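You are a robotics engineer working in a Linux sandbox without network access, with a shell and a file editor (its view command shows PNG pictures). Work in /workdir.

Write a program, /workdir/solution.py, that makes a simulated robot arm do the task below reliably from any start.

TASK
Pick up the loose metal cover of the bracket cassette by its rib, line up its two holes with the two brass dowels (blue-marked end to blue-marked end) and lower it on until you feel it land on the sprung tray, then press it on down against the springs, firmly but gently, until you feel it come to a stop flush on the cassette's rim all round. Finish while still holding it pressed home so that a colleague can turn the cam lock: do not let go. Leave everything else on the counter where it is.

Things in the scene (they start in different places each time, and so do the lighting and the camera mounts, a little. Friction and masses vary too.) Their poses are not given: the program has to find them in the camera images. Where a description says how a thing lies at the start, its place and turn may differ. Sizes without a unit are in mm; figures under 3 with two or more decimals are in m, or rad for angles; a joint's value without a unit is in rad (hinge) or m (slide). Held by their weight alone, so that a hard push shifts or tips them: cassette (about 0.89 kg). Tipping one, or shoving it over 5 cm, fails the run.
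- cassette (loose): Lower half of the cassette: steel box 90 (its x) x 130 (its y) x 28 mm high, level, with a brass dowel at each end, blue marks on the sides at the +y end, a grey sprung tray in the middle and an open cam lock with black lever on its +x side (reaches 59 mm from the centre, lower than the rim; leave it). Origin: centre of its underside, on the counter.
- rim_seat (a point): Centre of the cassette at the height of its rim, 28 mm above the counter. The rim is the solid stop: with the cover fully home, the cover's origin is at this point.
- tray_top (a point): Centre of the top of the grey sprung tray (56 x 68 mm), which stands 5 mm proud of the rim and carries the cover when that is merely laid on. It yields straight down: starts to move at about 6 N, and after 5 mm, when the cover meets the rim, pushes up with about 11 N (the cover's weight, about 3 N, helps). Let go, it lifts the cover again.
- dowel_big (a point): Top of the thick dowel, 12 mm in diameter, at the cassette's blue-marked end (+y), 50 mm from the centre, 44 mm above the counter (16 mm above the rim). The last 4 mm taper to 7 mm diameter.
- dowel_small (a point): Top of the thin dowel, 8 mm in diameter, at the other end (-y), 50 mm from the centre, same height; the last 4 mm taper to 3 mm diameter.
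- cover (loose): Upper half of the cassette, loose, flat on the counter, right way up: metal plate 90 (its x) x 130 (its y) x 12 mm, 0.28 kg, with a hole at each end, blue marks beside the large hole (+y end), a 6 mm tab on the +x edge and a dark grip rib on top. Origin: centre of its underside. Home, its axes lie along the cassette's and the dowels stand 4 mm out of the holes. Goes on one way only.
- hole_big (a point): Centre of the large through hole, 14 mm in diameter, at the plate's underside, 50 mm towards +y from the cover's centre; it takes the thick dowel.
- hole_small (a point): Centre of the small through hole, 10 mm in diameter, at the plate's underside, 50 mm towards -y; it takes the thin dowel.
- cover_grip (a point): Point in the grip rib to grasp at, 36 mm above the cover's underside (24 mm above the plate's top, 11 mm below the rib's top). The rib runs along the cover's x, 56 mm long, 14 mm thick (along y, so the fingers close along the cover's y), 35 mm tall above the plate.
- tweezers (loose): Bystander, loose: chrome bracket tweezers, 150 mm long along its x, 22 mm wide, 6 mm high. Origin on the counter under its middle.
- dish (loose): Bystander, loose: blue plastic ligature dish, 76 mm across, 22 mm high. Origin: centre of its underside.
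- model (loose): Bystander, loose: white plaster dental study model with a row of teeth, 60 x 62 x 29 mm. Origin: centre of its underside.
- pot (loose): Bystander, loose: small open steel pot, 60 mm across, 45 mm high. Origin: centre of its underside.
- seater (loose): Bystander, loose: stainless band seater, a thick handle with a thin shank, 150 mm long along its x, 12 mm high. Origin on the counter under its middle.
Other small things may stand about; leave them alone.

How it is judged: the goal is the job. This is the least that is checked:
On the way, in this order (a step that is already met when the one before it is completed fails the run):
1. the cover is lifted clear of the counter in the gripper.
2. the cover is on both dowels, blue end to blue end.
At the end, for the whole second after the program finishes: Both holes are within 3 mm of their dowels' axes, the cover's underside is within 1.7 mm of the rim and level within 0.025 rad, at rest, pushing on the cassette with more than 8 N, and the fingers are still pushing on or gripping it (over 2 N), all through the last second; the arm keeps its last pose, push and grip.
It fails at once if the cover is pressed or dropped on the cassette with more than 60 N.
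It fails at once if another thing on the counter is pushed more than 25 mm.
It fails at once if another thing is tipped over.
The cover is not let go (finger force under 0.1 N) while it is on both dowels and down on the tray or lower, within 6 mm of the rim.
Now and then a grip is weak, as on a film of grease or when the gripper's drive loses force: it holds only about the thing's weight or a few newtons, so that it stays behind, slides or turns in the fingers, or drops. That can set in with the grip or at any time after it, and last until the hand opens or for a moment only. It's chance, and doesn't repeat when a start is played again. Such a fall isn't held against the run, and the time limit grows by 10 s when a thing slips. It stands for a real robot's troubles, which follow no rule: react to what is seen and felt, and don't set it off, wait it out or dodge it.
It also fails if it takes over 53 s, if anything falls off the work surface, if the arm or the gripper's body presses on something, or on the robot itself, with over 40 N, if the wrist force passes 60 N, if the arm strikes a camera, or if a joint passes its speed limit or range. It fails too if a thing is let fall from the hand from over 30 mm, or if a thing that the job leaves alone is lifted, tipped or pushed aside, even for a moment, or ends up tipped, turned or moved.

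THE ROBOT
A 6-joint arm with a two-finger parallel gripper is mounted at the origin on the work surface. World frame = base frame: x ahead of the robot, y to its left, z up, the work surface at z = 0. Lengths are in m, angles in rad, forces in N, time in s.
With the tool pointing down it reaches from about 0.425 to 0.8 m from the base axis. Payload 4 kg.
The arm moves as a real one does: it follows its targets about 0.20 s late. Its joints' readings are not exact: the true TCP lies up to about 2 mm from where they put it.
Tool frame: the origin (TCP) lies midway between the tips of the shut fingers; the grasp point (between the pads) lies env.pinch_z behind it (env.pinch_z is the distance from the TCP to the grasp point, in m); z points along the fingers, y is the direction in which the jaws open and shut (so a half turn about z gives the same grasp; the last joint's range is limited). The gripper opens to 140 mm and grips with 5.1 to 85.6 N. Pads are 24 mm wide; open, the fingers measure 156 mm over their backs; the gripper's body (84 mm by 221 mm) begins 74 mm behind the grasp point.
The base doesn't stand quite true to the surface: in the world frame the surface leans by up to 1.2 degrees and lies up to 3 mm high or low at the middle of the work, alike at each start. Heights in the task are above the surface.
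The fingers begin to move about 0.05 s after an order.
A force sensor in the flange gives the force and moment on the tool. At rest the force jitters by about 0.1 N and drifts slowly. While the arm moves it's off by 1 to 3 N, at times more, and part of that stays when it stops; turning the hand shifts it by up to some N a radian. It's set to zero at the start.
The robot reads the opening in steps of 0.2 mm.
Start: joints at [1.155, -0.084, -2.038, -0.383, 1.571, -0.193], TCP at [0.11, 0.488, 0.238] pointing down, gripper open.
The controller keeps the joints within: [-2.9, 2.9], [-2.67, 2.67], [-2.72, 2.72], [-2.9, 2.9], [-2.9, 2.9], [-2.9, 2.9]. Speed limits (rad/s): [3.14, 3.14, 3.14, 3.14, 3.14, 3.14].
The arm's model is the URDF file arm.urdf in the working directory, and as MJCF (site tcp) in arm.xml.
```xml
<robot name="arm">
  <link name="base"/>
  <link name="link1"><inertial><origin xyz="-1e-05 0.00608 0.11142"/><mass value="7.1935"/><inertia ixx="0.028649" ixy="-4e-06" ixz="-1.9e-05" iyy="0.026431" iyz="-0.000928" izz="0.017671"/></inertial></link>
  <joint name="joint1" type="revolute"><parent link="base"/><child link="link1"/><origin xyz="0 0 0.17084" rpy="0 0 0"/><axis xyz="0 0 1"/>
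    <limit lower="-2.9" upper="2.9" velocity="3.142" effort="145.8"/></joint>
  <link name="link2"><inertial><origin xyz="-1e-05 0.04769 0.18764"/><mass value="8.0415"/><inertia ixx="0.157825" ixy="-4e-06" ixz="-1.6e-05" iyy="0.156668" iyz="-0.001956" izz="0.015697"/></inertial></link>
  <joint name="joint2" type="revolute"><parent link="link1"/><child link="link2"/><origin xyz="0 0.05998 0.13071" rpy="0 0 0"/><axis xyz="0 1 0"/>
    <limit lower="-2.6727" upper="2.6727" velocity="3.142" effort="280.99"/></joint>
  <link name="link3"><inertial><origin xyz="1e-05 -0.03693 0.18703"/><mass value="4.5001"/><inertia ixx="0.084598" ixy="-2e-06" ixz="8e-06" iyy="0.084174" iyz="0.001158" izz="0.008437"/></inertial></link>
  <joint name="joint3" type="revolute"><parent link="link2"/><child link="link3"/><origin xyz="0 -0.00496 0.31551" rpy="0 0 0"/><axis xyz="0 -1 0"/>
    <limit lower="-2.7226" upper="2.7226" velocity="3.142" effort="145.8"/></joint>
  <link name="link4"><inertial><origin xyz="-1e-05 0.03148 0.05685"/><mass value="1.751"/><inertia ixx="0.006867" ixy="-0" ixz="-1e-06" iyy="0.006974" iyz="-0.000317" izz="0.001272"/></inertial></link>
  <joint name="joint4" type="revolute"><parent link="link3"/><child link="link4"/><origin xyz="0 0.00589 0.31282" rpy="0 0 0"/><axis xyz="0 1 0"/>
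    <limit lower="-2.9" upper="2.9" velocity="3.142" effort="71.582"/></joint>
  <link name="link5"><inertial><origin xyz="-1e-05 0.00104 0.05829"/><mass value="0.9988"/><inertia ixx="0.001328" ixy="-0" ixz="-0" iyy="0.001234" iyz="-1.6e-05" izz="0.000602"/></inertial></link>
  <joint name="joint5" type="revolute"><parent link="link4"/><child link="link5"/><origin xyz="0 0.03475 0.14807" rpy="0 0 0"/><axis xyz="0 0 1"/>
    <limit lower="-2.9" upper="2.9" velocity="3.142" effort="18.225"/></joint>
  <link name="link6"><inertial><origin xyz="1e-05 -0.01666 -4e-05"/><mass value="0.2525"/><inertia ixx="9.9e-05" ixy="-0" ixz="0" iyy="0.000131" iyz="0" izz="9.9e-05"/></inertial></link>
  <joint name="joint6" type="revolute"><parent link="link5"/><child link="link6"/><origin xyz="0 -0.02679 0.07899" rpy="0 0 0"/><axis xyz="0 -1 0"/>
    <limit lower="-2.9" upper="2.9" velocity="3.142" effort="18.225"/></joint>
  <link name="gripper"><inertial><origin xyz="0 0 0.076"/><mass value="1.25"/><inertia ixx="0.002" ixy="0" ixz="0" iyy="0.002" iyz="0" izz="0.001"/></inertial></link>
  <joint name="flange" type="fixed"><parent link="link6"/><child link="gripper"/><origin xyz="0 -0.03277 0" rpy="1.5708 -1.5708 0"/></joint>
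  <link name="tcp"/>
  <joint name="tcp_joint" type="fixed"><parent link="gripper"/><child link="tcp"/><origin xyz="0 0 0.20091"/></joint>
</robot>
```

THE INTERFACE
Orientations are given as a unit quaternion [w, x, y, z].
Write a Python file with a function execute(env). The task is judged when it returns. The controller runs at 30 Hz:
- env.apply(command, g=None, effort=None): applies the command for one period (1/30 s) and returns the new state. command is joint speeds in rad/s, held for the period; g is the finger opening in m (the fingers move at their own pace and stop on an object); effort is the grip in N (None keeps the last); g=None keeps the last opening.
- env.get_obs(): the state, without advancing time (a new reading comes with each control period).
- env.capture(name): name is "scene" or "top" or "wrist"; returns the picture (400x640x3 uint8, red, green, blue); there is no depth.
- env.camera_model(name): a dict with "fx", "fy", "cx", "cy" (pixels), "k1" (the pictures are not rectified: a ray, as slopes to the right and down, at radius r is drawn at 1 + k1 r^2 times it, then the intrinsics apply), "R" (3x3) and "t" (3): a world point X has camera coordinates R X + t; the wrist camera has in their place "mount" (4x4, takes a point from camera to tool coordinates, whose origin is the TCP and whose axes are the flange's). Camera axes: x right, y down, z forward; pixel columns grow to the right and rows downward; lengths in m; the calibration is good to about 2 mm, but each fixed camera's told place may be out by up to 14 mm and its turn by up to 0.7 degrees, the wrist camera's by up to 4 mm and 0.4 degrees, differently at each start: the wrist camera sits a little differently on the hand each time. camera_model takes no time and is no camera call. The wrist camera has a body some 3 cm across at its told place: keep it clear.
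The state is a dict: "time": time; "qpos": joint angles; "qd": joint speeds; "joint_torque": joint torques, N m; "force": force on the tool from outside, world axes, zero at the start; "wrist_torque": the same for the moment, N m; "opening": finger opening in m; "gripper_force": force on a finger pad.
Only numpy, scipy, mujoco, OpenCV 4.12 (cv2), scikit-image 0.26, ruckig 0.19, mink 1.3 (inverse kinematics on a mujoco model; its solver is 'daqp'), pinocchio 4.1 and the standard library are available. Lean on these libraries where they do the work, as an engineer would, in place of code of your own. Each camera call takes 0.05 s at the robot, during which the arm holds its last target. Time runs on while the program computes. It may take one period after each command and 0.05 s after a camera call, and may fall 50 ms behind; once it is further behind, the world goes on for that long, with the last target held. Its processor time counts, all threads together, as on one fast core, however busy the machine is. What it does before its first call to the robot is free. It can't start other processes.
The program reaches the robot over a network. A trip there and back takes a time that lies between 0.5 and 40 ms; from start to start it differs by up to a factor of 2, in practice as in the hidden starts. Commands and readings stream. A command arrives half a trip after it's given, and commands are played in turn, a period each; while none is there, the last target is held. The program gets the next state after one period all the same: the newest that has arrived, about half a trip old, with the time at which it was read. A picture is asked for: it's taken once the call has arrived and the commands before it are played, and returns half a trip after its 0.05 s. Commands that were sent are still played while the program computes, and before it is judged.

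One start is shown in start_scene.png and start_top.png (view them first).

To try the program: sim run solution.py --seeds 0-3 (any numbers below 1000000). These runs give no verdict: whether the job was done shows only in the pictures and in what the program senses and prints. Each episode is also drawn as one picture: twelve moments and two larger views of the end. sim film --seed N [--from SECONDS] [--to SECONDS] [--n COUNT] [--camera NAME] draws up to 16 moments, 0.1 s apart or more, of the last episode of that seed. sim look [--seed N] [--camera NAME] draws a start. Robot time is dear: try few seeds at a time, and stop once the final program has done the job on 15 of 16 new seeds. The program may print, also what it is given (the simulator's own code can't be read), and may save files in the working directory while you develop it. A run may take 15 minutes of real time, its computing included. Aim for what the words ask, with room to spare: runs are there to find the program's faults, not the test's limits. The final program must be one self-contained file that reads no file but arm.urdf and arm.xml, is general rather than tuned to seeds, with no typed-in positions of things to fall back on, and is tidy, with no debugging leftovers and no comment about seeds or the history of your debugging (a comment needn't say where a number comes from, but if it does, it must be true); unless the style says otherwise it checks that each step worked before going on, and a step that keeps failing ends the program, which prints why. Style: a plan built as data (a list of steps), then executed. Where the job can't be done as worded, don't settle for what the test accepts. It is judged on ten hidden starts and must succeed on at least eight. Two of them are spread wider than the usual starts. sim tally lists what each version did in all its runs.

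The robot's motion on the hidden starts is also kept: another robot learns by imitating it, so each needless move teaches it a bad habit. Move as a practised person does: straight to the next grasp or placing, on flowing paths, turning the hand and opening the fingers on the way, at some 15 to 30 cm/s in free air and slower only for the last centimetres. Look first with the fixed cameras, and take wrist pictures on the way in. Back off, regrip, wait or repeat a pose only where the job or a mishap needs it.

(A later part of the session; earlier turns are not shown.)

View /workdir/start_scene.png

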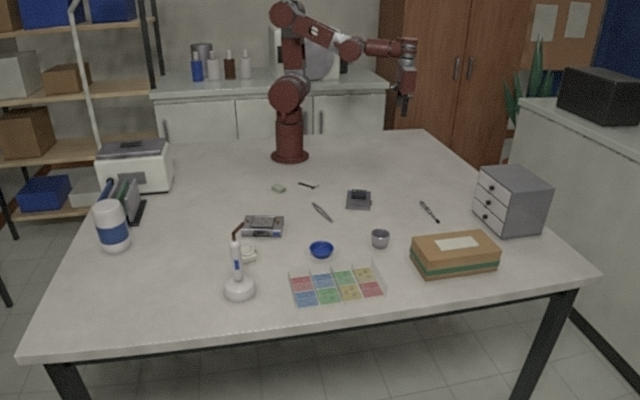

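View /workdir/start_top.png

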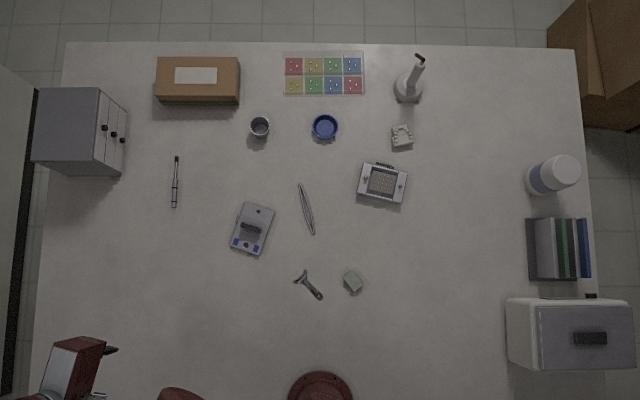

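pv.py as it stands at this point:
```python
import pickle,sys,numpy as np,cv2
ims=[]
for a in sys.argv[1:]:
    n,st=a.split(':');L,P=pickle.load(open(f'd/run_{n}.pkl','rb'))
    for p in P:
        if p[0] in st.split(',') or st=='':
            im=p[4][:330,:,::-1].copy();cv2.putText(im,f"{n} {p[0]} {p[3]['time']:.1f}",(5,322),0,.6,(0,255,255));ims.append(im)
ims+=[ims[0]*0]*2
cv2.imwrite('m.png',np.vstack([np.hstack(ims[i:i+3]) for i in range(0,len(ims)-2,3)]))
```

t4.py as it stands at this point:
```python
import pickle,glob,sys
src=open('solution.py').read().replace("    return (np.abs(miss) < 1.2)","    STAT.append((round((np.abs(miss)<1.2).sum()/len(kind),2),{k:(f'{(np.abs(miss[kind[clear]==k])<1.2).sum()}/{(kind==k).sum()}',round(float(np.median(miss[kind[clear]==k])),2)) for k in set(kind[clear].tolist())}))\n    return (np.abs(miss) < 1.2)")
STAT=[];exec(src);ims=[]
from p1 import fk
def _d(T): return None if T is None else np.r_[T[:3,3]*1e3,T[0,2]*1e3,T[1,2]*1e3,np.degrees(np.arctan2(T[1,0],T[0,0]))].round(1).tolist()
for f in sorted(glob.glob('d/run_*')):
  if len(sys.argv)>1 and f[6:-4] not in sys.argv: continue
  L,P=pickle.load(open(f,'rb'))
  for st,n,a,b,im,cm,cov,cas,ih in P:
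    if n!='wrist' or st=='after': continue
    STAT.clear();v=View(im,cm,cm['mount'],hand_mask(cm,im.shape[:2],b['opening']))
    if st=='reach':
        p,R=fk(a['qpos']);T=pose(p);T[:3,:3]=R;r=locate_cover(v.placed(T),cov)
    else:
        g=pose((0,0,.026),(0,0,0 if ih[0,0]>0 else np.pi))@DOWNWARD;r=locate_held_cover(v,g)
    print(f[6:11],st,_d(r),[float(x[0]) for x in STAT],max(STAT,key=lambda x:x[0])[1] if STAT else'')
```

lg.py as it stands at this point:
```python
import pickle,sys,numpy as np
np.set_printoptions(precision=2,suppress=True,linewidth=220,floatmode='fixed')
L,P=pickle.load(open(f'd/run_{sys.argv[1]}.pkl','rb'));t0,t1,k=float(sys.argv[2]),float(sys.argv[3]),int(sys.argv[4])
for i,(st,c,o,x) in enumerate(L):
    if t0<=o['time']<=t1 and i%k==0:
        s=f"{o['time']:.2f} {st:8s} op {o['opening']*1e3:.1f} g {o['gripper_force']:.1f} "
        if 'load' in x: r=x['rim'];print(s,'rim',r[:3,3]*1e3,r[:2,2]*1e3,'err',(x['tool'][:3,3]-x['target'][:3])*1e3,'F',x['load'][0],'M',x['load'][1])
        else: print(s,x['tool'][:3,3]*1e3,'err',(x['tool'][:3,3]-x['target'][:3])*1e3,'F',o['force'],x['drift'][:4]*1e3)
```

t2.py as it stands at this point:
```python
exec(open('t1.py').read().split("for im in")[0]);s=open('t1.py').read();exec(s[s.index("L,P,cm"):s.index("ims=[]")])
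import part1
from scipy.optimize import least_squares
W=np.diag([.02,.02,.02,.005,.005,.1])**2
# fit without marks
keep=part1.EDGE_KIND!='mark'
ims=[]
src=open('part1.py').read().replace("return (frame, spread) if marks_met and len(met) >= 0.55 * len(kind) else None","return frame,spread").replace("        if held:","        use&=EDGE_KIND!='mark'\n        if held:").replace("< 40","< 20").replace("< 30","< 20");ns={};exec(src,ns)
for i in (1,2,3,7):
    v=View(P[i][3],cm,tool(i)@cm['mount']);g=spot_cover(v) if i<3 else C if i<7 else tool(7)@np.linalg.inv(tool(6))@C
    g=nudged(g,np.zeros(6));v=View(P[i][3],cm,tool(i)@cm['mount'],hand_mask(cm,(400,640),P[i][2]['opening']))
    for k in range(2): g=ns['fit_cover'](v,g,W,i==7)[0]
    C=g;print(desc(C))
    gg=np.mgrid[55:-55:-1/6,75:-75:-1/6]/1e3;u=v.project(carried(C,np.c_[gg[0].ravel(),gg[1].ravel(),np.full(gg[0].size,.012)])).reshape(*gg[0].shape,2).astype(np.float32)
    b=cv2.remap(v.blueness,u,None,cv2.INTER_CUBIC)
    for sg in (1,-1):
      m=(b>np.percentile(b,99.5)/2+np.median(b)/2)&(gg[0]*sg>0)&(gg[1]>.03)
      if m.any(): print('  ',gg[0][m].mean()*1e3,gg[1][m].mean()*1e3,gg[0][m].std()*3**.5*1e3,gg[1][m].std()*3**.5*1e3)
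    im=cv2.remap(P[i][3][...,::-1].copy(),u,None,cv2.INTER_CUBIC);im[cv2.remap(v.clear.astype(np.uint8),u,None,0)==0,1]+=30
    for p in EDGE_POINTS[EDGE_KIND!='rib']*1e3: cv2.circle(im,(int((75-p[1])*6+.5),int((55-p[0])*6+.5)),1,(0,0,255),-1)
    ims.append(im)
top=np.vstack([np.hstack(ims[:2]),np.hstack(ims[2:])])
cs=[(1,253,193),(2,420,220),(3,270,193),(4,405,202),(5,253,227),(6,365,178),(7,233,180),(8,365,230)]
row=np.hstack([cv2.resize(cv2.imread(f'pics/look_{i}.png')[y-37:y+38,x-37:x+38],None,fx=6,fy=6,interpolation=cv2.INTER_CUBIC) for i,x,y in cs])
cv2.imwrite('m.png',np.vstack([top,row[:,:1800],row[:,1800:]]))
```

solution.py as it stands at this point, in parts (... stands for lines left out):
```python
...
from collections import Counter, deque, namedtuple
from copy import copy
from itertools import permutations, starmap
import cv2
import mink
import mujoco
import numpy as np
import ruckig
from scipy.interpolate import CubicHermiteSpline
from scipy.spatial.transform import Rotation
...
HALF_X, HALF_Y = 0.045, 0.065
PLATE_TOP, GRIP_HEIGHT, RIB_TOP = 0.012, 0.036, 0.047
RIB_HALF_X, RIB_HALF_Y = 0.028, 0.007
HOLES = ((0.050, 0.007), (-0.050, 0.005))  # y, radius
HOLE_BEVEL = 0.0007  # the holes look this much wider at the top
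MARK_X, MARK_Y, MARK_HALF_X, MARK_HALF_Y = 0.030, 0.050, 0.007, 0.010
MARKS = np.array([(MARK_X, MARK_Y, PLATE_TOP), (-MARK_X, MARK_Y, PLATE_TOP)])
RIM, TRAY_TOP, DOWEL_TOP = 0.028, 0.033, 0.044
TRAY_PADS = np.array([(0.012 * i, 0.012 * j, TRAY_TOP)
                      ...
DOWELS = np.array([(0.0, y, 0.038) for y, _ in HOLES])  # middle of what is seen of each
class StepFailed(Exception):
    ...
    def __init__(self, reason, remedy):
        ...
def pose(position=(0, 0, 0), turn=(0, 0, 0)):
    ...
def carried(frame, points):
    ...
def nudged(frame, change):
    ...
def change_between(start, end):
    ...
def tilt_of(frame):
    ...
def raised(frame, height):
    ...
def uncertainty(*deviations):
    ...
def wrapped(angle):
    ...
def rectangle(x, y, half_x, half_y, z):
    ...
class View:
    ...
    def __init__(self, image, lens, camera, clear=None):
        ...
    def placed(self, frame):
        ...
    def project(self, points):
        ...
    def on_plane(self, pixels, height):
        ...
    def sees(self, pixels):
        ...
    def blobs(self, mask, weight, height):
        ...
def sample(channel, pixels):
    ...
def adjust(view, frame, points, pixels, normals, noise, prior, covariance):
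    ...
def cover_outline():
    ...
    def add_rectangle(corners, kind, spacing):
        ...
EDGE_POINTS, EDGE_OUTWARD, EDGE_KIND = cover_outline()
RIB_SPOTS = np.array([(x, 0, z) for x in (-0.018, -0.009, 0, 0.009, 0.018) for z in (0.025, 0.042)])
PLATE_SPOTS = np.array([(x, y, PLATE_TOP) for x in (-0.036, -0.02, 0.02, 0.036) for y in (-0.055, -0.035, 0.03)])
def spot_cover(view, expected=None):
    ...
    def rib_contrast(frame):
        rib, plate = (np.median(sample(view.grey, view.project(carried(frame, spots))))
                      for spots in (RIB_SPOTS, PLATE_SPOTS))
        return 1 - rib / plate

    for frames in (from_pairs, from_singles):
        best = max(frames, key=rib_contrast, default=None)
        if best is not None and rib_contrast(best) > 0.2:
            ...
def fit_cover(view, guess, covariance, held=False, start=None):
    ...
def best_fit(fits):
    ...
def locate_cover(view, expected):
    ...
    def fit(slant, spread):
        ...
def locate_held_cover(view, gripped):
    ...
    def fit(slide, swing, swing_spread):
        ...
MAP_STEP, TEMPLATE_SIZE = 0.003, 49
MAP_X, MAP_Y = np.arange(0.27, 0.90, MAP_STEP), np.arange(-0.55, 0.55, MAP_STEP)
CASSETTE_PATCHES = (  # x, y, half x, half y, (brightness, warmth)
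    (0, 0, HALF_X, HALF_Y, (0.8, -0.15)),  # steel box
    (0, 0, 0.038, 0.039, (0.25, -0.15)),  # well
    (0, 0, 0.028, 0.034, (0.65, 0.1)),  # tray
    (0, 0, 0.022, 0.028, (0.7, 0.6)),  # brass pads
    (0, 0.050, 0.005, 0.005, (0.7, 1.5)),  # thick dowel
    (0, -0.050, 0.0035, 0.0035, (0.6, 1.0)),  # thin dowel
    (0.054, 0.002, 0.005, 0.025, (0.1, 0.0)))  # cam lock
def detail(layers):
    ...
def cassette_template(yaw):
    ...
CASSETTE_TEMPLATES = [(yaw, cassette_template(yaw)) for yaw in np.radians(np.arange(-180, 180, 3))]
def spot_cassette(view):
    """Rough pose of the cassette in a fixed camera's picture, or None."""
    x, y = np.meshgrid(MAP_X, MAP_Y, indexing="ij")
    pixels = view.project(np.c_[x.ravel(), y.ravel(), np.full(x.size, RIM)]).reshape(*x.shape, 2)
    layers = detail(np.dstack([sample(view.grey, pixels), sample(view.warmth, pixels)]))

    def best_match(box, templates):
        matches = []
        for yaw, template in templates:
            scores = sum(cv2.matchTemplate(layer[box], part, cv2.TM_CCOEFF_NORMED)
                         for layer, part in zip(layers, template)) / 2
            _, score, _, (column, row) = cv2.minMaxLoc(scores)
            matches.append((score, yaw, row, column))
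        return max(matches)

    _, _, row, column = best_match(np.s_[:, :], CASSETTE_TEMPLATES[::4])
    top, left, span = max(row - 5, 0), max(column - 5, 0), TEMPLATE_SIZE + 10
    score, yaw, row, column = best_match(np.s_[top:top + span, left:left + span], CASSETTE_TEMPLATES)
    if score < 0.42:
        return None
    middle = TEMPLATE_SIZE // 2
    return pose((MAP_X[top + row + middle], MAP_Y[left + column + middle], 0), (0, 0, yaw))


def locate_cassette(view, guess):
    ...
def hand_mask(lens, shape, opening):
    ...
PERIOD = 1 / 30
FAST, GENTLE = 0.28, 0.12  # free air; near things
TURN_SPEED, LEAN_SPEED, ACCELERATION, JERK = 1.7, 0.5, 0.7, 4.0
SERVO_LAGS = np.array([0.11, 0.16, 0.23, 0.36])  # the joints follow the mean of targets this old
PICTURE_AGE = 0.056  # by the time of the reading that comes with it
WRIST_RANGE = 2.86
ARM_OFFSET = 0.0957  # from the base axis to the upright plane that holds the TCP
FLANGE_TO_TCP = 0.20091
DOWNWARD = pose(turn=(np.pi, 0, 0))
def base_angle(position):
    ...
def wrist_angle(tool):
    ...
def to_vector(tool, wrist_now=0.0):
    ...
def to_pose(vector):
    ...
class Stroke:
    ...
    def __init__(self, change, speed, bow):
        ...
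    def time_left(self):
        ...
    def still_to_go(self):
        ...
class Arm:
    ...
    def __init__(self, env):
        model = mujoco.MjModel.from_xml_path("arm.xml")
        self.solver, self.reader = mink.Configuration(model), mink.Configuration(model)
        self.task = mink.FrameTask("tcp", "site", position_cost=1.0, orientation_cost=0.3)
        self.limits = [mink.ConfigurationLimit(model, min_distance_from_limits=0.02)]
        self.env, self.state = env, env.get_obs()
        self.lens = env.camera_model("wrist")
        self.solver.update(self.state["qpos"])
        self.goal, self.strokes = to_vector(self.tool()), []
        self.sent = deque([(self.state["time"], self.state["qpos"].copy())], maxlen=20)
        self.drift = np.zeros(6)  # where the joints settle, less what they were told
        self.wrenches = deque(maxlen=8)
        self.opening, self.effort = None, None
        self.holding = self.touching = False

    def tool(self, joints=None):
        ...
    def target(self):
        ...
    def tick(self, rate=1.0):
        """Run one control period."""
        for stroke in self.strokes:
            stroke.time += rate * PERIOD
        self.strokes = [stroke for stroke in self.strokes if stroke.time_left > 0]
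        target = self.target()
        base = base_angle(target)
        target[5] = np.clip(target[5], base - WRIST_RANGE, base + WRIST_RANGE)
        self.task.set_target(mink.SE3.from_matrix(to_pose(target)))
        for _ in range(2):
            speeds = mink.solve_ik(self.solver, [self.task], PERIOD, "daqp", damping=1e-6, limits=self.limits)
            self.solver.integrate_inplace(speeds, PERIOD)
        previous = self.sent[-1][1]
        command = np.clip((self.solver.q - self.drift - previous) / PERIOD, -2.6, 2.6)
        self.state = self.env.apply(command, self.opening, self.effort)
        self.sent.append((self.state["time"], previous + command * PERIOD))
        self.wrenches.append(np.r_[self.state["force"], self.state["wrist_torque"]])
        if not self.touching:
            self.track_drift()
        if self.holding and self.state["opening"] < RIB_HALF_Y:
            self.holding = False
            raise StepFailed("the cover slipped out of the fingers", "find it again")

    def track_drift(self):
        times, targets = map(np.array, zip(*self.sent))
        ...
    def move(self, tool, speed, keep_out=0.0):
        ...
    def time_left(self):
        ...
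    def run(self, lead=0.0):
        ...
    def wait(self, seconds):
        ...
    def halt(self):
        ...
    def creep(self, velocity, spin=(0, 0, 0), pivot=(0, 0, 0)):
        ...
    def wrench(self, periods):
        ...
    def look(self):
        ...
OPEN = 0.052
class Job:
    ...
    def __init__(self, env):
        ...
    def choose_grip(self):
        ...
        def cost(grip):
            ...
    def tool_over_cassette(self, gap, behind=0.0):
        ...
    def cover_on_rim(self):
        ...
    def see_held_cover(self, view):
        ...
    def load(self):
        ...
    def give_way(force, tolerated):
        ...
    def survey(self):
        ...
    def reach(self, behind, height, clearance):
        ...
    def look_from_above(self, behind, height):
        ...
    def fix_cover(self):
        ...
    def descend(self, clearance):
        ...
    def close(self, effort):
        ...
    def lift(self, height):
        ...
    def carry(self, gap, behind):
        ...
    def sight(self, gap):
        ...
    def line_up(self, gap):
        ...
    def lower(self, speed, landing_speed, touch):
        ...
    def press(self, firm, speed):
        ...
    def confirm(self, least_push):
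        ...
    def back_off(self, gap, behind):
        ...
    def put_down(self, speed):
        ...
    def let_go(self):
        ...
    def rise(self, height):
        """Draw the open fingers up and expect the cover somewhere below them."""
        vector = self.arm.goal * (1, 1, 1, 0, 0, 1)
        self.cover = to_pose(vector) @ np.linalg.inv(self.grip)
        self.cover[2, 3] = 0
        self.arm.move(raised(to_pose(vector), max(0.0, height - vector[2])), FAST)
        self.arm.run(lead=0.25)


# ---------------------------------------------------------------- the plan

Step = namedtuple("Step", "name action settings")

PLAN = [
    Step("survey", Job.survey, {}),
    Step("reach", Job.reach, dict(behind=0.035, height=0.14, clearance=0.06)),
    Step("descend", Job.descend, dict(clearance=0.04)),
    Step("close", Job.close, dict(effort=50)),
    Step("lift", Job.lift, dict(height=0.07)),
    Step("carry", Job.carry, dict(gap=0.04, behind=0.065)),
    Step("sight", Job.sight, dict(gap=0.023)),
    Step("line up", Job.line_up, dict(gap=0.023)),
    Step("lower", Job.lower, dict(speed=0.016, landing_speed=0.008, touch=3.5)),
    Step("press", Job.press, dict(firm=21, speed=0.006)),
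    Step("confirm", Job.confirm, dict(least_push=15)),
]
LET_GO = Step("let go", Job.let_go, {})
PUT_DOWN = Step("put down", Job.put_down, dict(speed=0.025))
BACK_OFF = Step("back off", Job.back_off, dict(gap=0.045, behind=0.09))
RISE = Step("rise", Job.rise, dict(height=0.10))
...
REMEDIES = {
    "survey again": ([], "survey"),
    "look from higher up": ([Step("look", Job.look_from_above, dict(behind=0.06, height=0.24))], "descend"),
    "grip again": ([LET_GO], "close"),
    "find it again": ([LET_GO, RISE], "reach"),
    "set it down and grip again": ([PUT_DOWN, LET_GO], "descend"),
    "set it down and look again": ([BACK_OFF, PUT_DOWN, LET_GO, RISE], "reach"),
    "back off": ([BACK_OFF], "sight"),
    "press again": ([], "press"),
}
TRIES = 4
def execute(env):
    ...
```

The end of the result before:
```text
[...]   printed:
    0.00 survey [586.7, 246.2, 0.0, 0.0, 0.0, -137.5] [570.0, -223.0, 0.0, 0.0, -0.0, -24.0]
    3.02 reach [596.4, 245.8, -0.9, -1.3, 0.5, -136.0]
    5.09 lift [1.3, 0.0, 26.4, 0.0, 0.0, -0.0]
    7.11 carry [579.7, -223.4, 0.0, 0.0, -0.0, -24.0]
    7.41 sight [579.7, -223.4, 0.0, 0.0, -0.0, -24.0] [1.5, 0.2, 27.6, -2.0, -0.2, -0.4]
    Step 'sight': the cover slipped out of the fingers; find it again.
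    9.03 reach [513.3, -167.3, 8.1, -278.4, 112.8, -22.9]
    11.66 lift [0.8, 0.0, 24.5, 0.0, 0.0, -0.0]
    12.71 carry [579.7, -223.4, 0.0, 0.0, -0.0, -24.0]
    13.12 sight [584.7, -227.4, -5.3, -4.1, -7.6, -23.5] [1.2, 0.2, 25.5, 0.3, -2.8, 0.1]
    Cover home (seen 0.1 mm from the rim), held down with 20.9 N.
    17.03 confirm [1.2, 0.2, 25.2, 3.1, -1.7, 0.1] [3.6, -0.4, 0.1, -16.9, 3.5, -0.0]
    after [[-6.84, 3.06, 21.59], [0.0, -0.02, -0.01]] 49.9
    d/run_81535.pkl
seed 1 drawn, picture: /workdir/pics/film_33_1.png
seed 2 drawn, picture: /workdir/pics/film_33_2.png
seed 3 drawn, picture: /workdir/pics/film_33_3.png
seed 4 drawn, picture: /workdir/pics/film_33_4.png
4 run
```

```bash
cd /workdir; python pv.py 10849:reach,after 90926:reach,look,carry,after 81535:reach,carry,after; python t4.py 90926 81535 10849| cut -c1-150; python lg.py 93665 9.3 11.8 3;  python lg.py 10849 14.5 18.5 6
```

View /workdir/m.png

```text
10849 reach [624.7, -116.4, 4.0, 0.4, -2.3, -89.5] [0.9] {'plate': ('65/84', 0.17), 'hole': ('47/48', -0.13), 'rib': ('19/19', 0.13), 'mark': ('52/52'
10849 carry [-0.6, -2.5, 27.1, -3.8, -2.0, -0.2] [0.89] {'plate': ('16/22', 0.18), 'hole': ('23/25', -0.29), 'mark': ('26/26', -0.06)}
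10849 reach [591.2, 41.4, 4.0, 35.4, 61.6, -15.6] [0.76, 0.93] {'plate': ('54/67', -0.16), 'hole': ('48/48', -0.09), 'rib': ('16/16', 0.1), 'mark': ('
10849 carry [0.4, -2.8, 24.7, -6.2, 0.3, -0.5] [0.95] {'plate': ('20/22', 0.39), 'hole': ('23/25', -0.37), 'mark': ('26/26', -0.21)}
10849 sight [0.5, -2.8, 24.9, -5.8, -0.8, -0.4] [0.97] {'plate': ('22/22', 0.24), 'hole': ('23/25', -0.24), 'mark': ('26/26', -0.28)}
10849 confirm [-2.2, -2.7, 15.1, 1.4, 1.5, -0.1] [0.99] {'plate': ('21/22', 0.18), 'hole': ('25/25', -0.08), 'mark': ('26/26', -0.28)}
81535 reach [595.0, 247.4, 1.5, -1.3, 0.6, -134.9] [0.87] {'plate': ('37/59', 0.27), 'hole': ('48/48', -0.22), 'rib': ('16/16', -0.06), 'mark': ('52/5
81535 carry [1.5, 0.2, 27.6, -1.4, 0.5, -0.3] [0.96] {'plate': ('24/24', 0.1), 'hole': ('22/25', -0.03), 'mark': ('26/26', -0.05)}
81535 reach [513.6, -167.4, 7.7, -277.5, 112.7, -22.9] [0.7, 0.92] {'plate': ('29/35', 0.11), 'hole': ('33/33', -0.14), 'rib': ('13/16', 0.08), 'mark'
81535 carry [1.4, 0.3, 25.2, 0.2, -3.5, 0.0] [0.99] {'plate': ('23/24', 0.18), 'hole': ('25/25', -0.15), 'mark': ('26/26', -0.05)}
81535 sight [1.2, 0.2, 25.5, 1.0, -2.2, 0.1] [0.96] {'plate': ('20/23', 0.13), 'hole': ('25/25', -0.0), 'mark': ('26/26', -0.1)}
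81535 confirm [1.2, 0.2, 25.2, 3.1, -1.3, 0.2] [0.96] {'plate': ('20/23', 0.15), 'hole': ('25/25', 0.04), 'mark': ('26/26', -0.09)}
90926 reach [547.1, 270.7, 2.4, -1.5, -0.1, -93.8] [0.96] {'plate': ('75/84', 0.1), 'hole': ('48/48', -0.35), 'rib': ('16/16', -0.16), 'mark': ('52/52
90926 carry [0.1, 0.9, 26.3, -3.6, -1.1, 0.0] [0.9] {'plate': ('16/22', 0.12), 'hole': ('24/25', -0.37), 'mark': ('26/26', -0.12)}
90926 sight [0.2, 0.8, 26.4, -4.8, -2.5, 0.0] [0.97] {'plate': ('21/22', 0.15), 'hole': ('24/25', -0.33), 'mark': ('26/26', -0.19)}
90926 reach None [] 
90926 look None [] 
90926 carry [-0.2, 0.8, 27.3, -4.8, -3.6, 0.2] [0.9] {'plate': ('16/22', 0.33), 'hole': ('24/25', -0.44), 'mark': ('26/26', -0.18)}
90926 sight [-0.2, 0.9, 27.4, -6.1, -2.9, 0.1] [0.96] {'plate': ('20/22', 0.3), 'hole': ('24/25', -0.33), 'mark': ('26/26', -0.14)}
90926 confirm [-0.7, 0.8, 27.2, 1.3, -0.9, 0.2] [0.82] {'plate': ('11/22', 0.26), 'hole': ('23/25', -0.16), 'mark': ('26/26', -0.24)}
9.39 lower    op 13.9 g 50.0  rim [-0.16 -0.07 17.46] [ 0.78 -0.49] err [-0.05 -0.03  3.08] F [-0.29  0.01  0.08] M [-0.01 -0.06 -0.00]
9.49 lower    op 13.9 g 50.0  rim [ 0.06  0.09 16.05] [ 0.33 -0.50] err [0.26 0.13 3.41] F [-0.30 -0.06  0.07] M [-0.00 -0.06 -0.01]
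9.59 lower    op 13.9 g 50.0  rim [ 1.30  0.23 15.73] [-3.08 -0.59] err [1.55 0.43 4.79] F [-0.48 -0.51  4.70] M [0.05 0.11 0.01]
9.78 back off op 13.9 g 50.0  rim [ 3.49  0.58 15.43] [-8.67  0.15] err [3.56 0.85 4.45] F [-1.97 -0.40 10.91] M [-0.01  0.21  0.05]
9.88 back off op 13.9 g 50.0  rim [ 4.21  0.67 15.38] [-10.66  -0.06] err [4.10 0.96 2.45] F [-3.17 -0.80 17.16] M [0.08 0.32 0.07]
9.97 back off op 13.9 g 50.0  rim [ 4.25  0.68 15.41] [-10.78  -0.02] err [4.12 0.98 0.49] F [-2.90 -0.69 16.95] M [0.07 0.31 0.07]
10.07 back off op 13.9 g 50.0  rim [ 3.69  0.59 15.57] [-9.04 -0.07] err [ 3.21  0.75 -1.38] F [1.97 0.81 9.48] M [-0.03  0.06 -0.02]
10.18 back off op 13.9 g 50.0  rim [ 2.13  0.42 15.62] [-4.66  0.45] err [ 1.67  0.54 -3.33] F [0.97 0.45 5.27] M [-0.07  0.02 -0.02]
10.28 back off op 13.9 g 50.0  rim [ 0.21  0.31 15.70] [0.64 0.94] err [-0.13  0.25 -5.22] F [ 0.69 -0.30  1.28] M [ 0.04  0.11 -0.01]
10.38 back off op 13.9 g 50.0  rim [-1.04  0.26 16.57] [3.66 1.11] err [-0.58  0.20 -5.54] F [-0.51 -0.31 -0.92] M [ 0.05 -0.07 -0.01]
10.47 back off op 13.9 g 50.0  rim [-0.76  0.22 19.12] [2.29 1.15] err [-0.57  0.17 -4.09] F [-0.29  0.12 -0.57] M [-0.04 -0.07  0.00]
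10.57 back off op 13.9 g 50.0  rim [-0.84  0.26 21.10] [2.32 1.14] err [-0.34  0.20 -4.89] F [-0.15  0.33  0.06] M [-0.09 -0.01 -0.00]
10.68 back off op 13.9 g 50.0  rim [-0.42  0.21 23.02] [1.35 1.21] err [ -0.25   0.16 -10.55] F [ 0.18 -0.03 -0.61] M [-0.00  0.03 -0.01]
10.78 back off op 13.9 g 50.0  rim [-0.85  0.18 25.48] [2.79 1.28] err [ -0.60   0.11 -15.80] F [ 0.48  0.06 -1.34] M [-0.04  0.12 -0.01]
10.88 back off op 13.9 g 50.0  rim [-0.54  0.21 31.55] [2.07 1.25] err [  0.01   0.21 -14.54] F [-0.09  0.45 -1.32] M [-0.12 -0.00  0.00]
10.97 back off op 13.9 g 50.0  rim [ 0.46  0.27 39.91] [-0.78  1.21] err [ 1.52  0.39 -7.77] F [ 0.09 -0.04 -0.12] M [ 0.00  0.03 -0.00]
11.07 back off op 13.9 g 50.0  rim [ 0.99  0.34 46.50] [-2.62  1.10] err [ 6.26  0.76 -2.17] F [0.50 0.11 0.31] M [-0.04  0.10 -0.01]
11.18 back off op 13.9 g 50.0  rim [ 0.09  0.24 49.35] [-2.25  1.07] err [14.67  1.25  0.45] F [ 0.62  0.04 -0.39] M [-0.01  0.12 -0.00]
11.28 back off op 13.9 g 50.0  rim [-4.18 -0.08 49.86] [-0.55  1.27] err [20.50  1.43  0.67] F [1.05 0.47 0.34] M [-0.11  0.14 -0.00]
11.38 back off op 13.9 g 50.0  rim [-12.84  -0.35  48.93] [1.86 1.39] err [23.25  1.43  0.70] F [ 0.81  0.17 -0.56] M [-0.05  0.15 -0.00]
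11.47 back off op 13.9 g 50.0  rim [-23.00  -0.22  48.75] [1.67 1.32] err [24.63  1.60  1.13] F [ 0.35  0.63 -0.35] M [-0.15  0.06  0.00]
11.57 back off op 13.9 g 50.0  rim [-34.24  -0.16  48.37] [1.48 1.32] err [25.19  1.67  1.39] F [ 0.41  0.31 -0.02] M [-0.09  0.08 -0.00]
11.68 back off op 13.9 g 50.0  rim [-45.88  -0.08  47.94] [1.13 1.32] err [25.37  1.69  1.59] F [ 0.87 -0.02 -0.37] M [-0.01  0.20 -0.00]
11.78 back off op 13.9 g 50.0  rim [-57.68   0.02  47.47] [0.72 1.28] err [23.36  1.57  1.65] F [ 0.48  0.92 -0.21] M [-0.22  0.11  0.00]
14.53 lower    op 13.9 g 50.0  rim [0.30 0.40 7.40] [-0.28 -0.13] err [0.05 0.46 3.07] F [-0.44  0.21  0.09] M [-0.05 -0.09 -0.00]
14.72 press    op 13.9 g 50.0  rim [1.34 0.02 5.91] [-3.27  1.13] err [1.14 0.56 3.37] F [-2.01 -0.12  6.22] M [-0.15 -0.02  0.02]
14.93 press    op 13.9 g 50.0  rim [1.34 0.02 3.96] [-3.13  1.10] err [1.15 0.52 2.68] F [-1.87 -0.02  8.09] M [-0.21 -0.08  0.04]
15.12 press    op 13.9 g 50.0  rim [ 1.34 -0.03  2.59] [-3.11  1.57] err [1.20 0.46 2.58] F [-2.31  0.23  9.65] M [-0.12 -0.10  0.06]
15.32 press    op 13.9 g 50.0  rim [ 1.42 -0.06  1.48] [-3.71  2.52] err [1.25 0.49 2.67] F [-3.43  0.64 10.41] M [-0.14 -0.06  0.07]
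15.53 press    op 13.9 g 50.0  rim [ 1.93 -0.20  0.91] [-5.44  3.72] err [1.81 0.63 3.23] F [-4.22  0.14 13.00] M [-0.04 -0.10  0.04]
15.72 press    op 13.9 g 50.0  rim [ 2.50 -0.20  0.31] [-7.00  4.02] err [2.24 0.85 3.60] F [-3.28  0.83 12.98] M [-0.08 -0.14  0.04]
15.93 press    op 13.9 g 50.0  rim [ 2.88 -0.19 -0.34] [-8.11  4.23] err [2.58 1.00 3.92] F [-3.21  1.32 13.08] M [-0.13 -0.25  0.05]
16.12 press    op 13.9 g 50.0  rim [ 3.19 -0.22 -1.03] [-9.52  5.16] err [2.84 1.10 4.12] F [-2.56  1.03 13.42] M [ 0.01 -0.23  0.04]
16.32 press    op 13.9 g 50.0  rim [ 3.42 -0.24 -1.77] [-11.38   6.61] err [2.97 1.17 4.23] F [-1.72  1.57 13.84] M [-0.06 -0.14  0.04]
16.52 press    op 13.9 g 50.0  rim [ 3.48 -0.25 -2.61] [-12.42   7.26] err [3.05 1.20 4.32] F [-1.58  1.45 13.72] M [-0.00 -0.15  0.04]
16.73 press    op 13.9 g 50.0  rim [ 3.55 -0.24 -3.44] [-12.78   7.42] err [3.08 1.20 4.34] F [-1.37  1.64 13.94] M [-0.04 -0.12  0.04]
16.93 press    op 13.9 g 50.0  rim [ 3.53 -0.24 -4.36] [-12.80   7.44] err [3.07 1.21 4.31] F [-1.19  1.74 13.66] M [-0.05 -0.08  0.05]
17.12 press    op 13.9 g 50.0  rim [ 3.59 -0.27 -5.17] [-13.04   7.54] err [3.10 1.22 4.33] F [-1.36  1.40 13.83] M [ 0.02 -0.12  0.04]
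17.32 press    op 13.9 g 50.0  rim [ 3.58 -0.26 -6.07] [-13.04   7.54] err [3.10 1.21 4.32] F [-1.33  1.57 13.69] M [-0.01 -0.12  0.05]
17.52 press    op 13.9 g 50.0  rim [ 3.60 -0.26 -6.92] [-13.13   7.67] err [3.11 1.21 4.34] F [-0.84  1.63 13.81] M [-0.03 -0.00  0.05]
17.73 press    op 13.9 g 50.0  rim [ 3.60 -0.27 -7.82] [-13.14   7.72] err [3.12 1.23 4.35] F [-1.17  1.90 13.36] M [-0.08 -0.08  0.05]
17.93 press    op 13.9 g 50.0  rim [ 3.59 -0.26 -8.73] [-13.10   7.72] err [3.13 1.23 4.42] F [-0.88  2.16 13.99] M [-0.15 -0.01  0.05]
18.12 press    op 13.9 g 50.0  rim [ 3.92 -0.46 -8.81] [-14.25   8.84] err [3.55 1.20 4.66] F [-6.72  0.22 21.30] M [-0.05  0.08  0.01]
18.43 after    op 13.9 g 50.0  rim [ 1.54 -0.56  0.93] [-8.00  8.34] err [3.83 1.19 4.65] F [-7.49 -0.42 23.36] M [ 0.04  0.16 -0.01]
```

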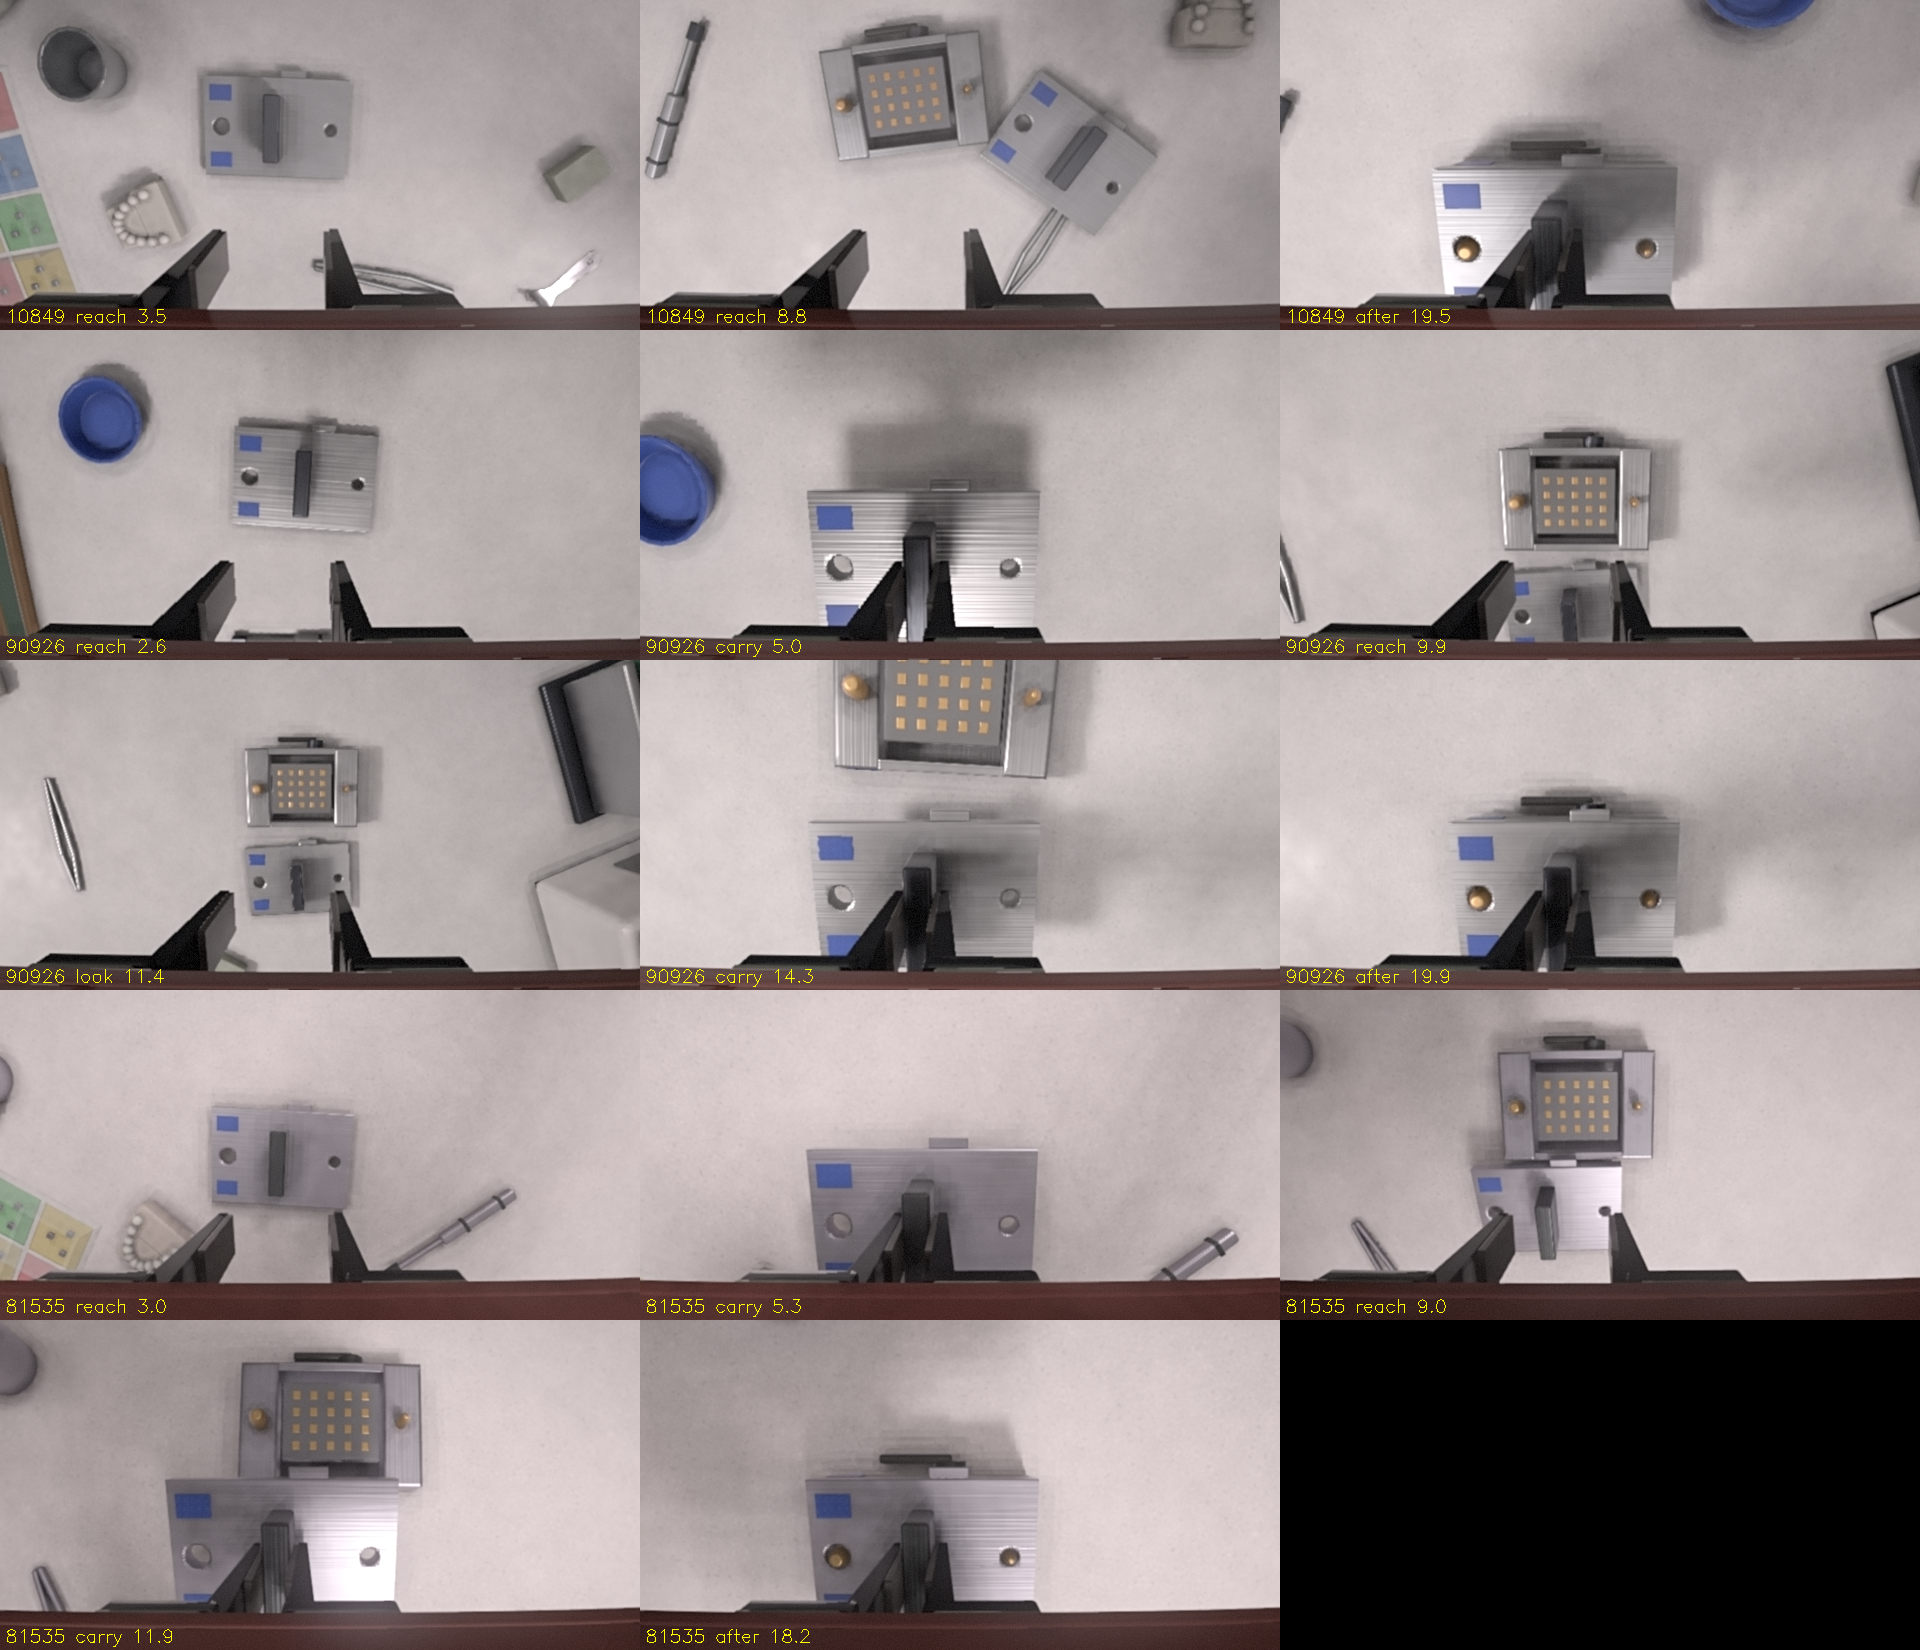

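```bash
cd /workdir; python - <<'E'
exec(open('ed.py').read())
rep('''        self.holding = self.touching = False
''','''        self.holding = self.touching = False
        self.last_held = None  # the joints when the cover was last felt between the fingers
''')
rep('''"the cover slipped out of the fingers", "find it again")
''','''"the cover slipped out of the fingers", "find it again")
        if self.holding:
            self.last_held = self.state["qpos"]
''')
between('''        """Draw the open fingers up''','''# ---------------------------------------------------------------- the plan''','''        """Draw the open fingers up, and expect the cover below where it was last held."""
        arm = self.arm
        if arm.last_held is not None:
            upright = to_vector(arm.tool(arm.last_held)) * (1, 1, 1, 0, 0, 1)
            self.cover, arm.last_held = to_pose(upright) @ np.linalg.inv(self.grip), None
            self.cover[2, 3] = 0
        arm.move(raised(to_pose(arm.goal), max(0.0, height - arm.goal[2])), FAST)
        arm.run(lead=0.25)


''')
save()
E
time (seq 100 179 | xargs -P4 -I{} sim look --seed {} --camera top >/dev/null)
cat > t5.py <<'E'
import pickle,glob
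src=open('solution.py').read().replace("    if score < 0.42:","    global SC;SC=(round(score,2),round(best_match(np.s_[top:top + span, left:left + span],[t for t in CASSETTE_TEMPLATES if abs(wrapped(t[0]-yaw))>1])[0],2))\n    if score < 0.42:").replace("        if best is not None and rib","        global RC\n        if frames: RC=(sorted([round(float(rib_contrast(f)),2) for f in frames])[::-1],[np.sort(share[(share>.15)&(share<3)]).round(1).tolist()])\n        if best is not None and rib")
exec(src)
Ms=[]
for f in glob.glob('d/top_*'):
    c=pickle.load(open(f,'rb'))['top'][0];M=np.eye(4);M[:3,:3]=c['R'];M[:3,3]=c['t'];Ms.append(np.linalg.inv(M))
cam=np.eye(4);cam[:3,3]=np.mean([m[:3,3] for m in Ms],0);cam[:3,:3]=Rotation.from_matrix([m[:3,:3] for m in Ms]).mean().as_matrix();print(np.ptp([m[:3,3] for m in Ms],axis=0))
T=[]
for i in range(100,180):
    im=cv2.imread(f'pics/look_{i}.png');v=View(im[...,::-1],c,cam);RC=None;a,b=spot_cover(v),spot_cassette(v)
    d=lambda T: None if T is None else [int(T[0,3]*1e3),int(T[1,3]*1e3),int(np.degrees(np.arctan2(T[1,0],T[0,0])))]
    print(i,d(a),d(b),SC,RC)
    for X in (a,b):
        if X is None: T.append(np.zeros((120,120,3),np.uint8));continue
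        g=np.mgrid[90:-90:-1.5,90:-90:-1.5]/1e3;u=v.project(carried(X,np.c_[g[0].ravel(),g[1].ravel(),np.full(g[0].size,.02)])).reshape(120,120,2).astype(np.float32);T.append(cv2.remap(im,u,None,1))
cv2.imwrite('m.png',np.vstack([np.hstack(T[i:i+16]) for i in range(0,160,16)]))
E
python t5.py
```

View /workdir/m.png

```text
[0.04665757 0.03021266 0.02846224]

real	0m46.889s
user	0m2.237s
sys	0m0.503s
[ WARN:0@0.679] global loadsave.cpp:275 findDecoder imread_('pics/look_100.png'): can't open/read file: check file path/integrity
Traceback (most recent call last):
  File "/workdir/t5.py", line 10, in <module>
    im=cv2.imread(f'pics/look_{i}.png');v=View(im[...,::-1],c,cam);RC=None;a,b=spot_cover(v),spot_cassette(v)
                                               ~~^^^^^^^^^^
TypeError: 'NoneType' object is not subscriptable
```

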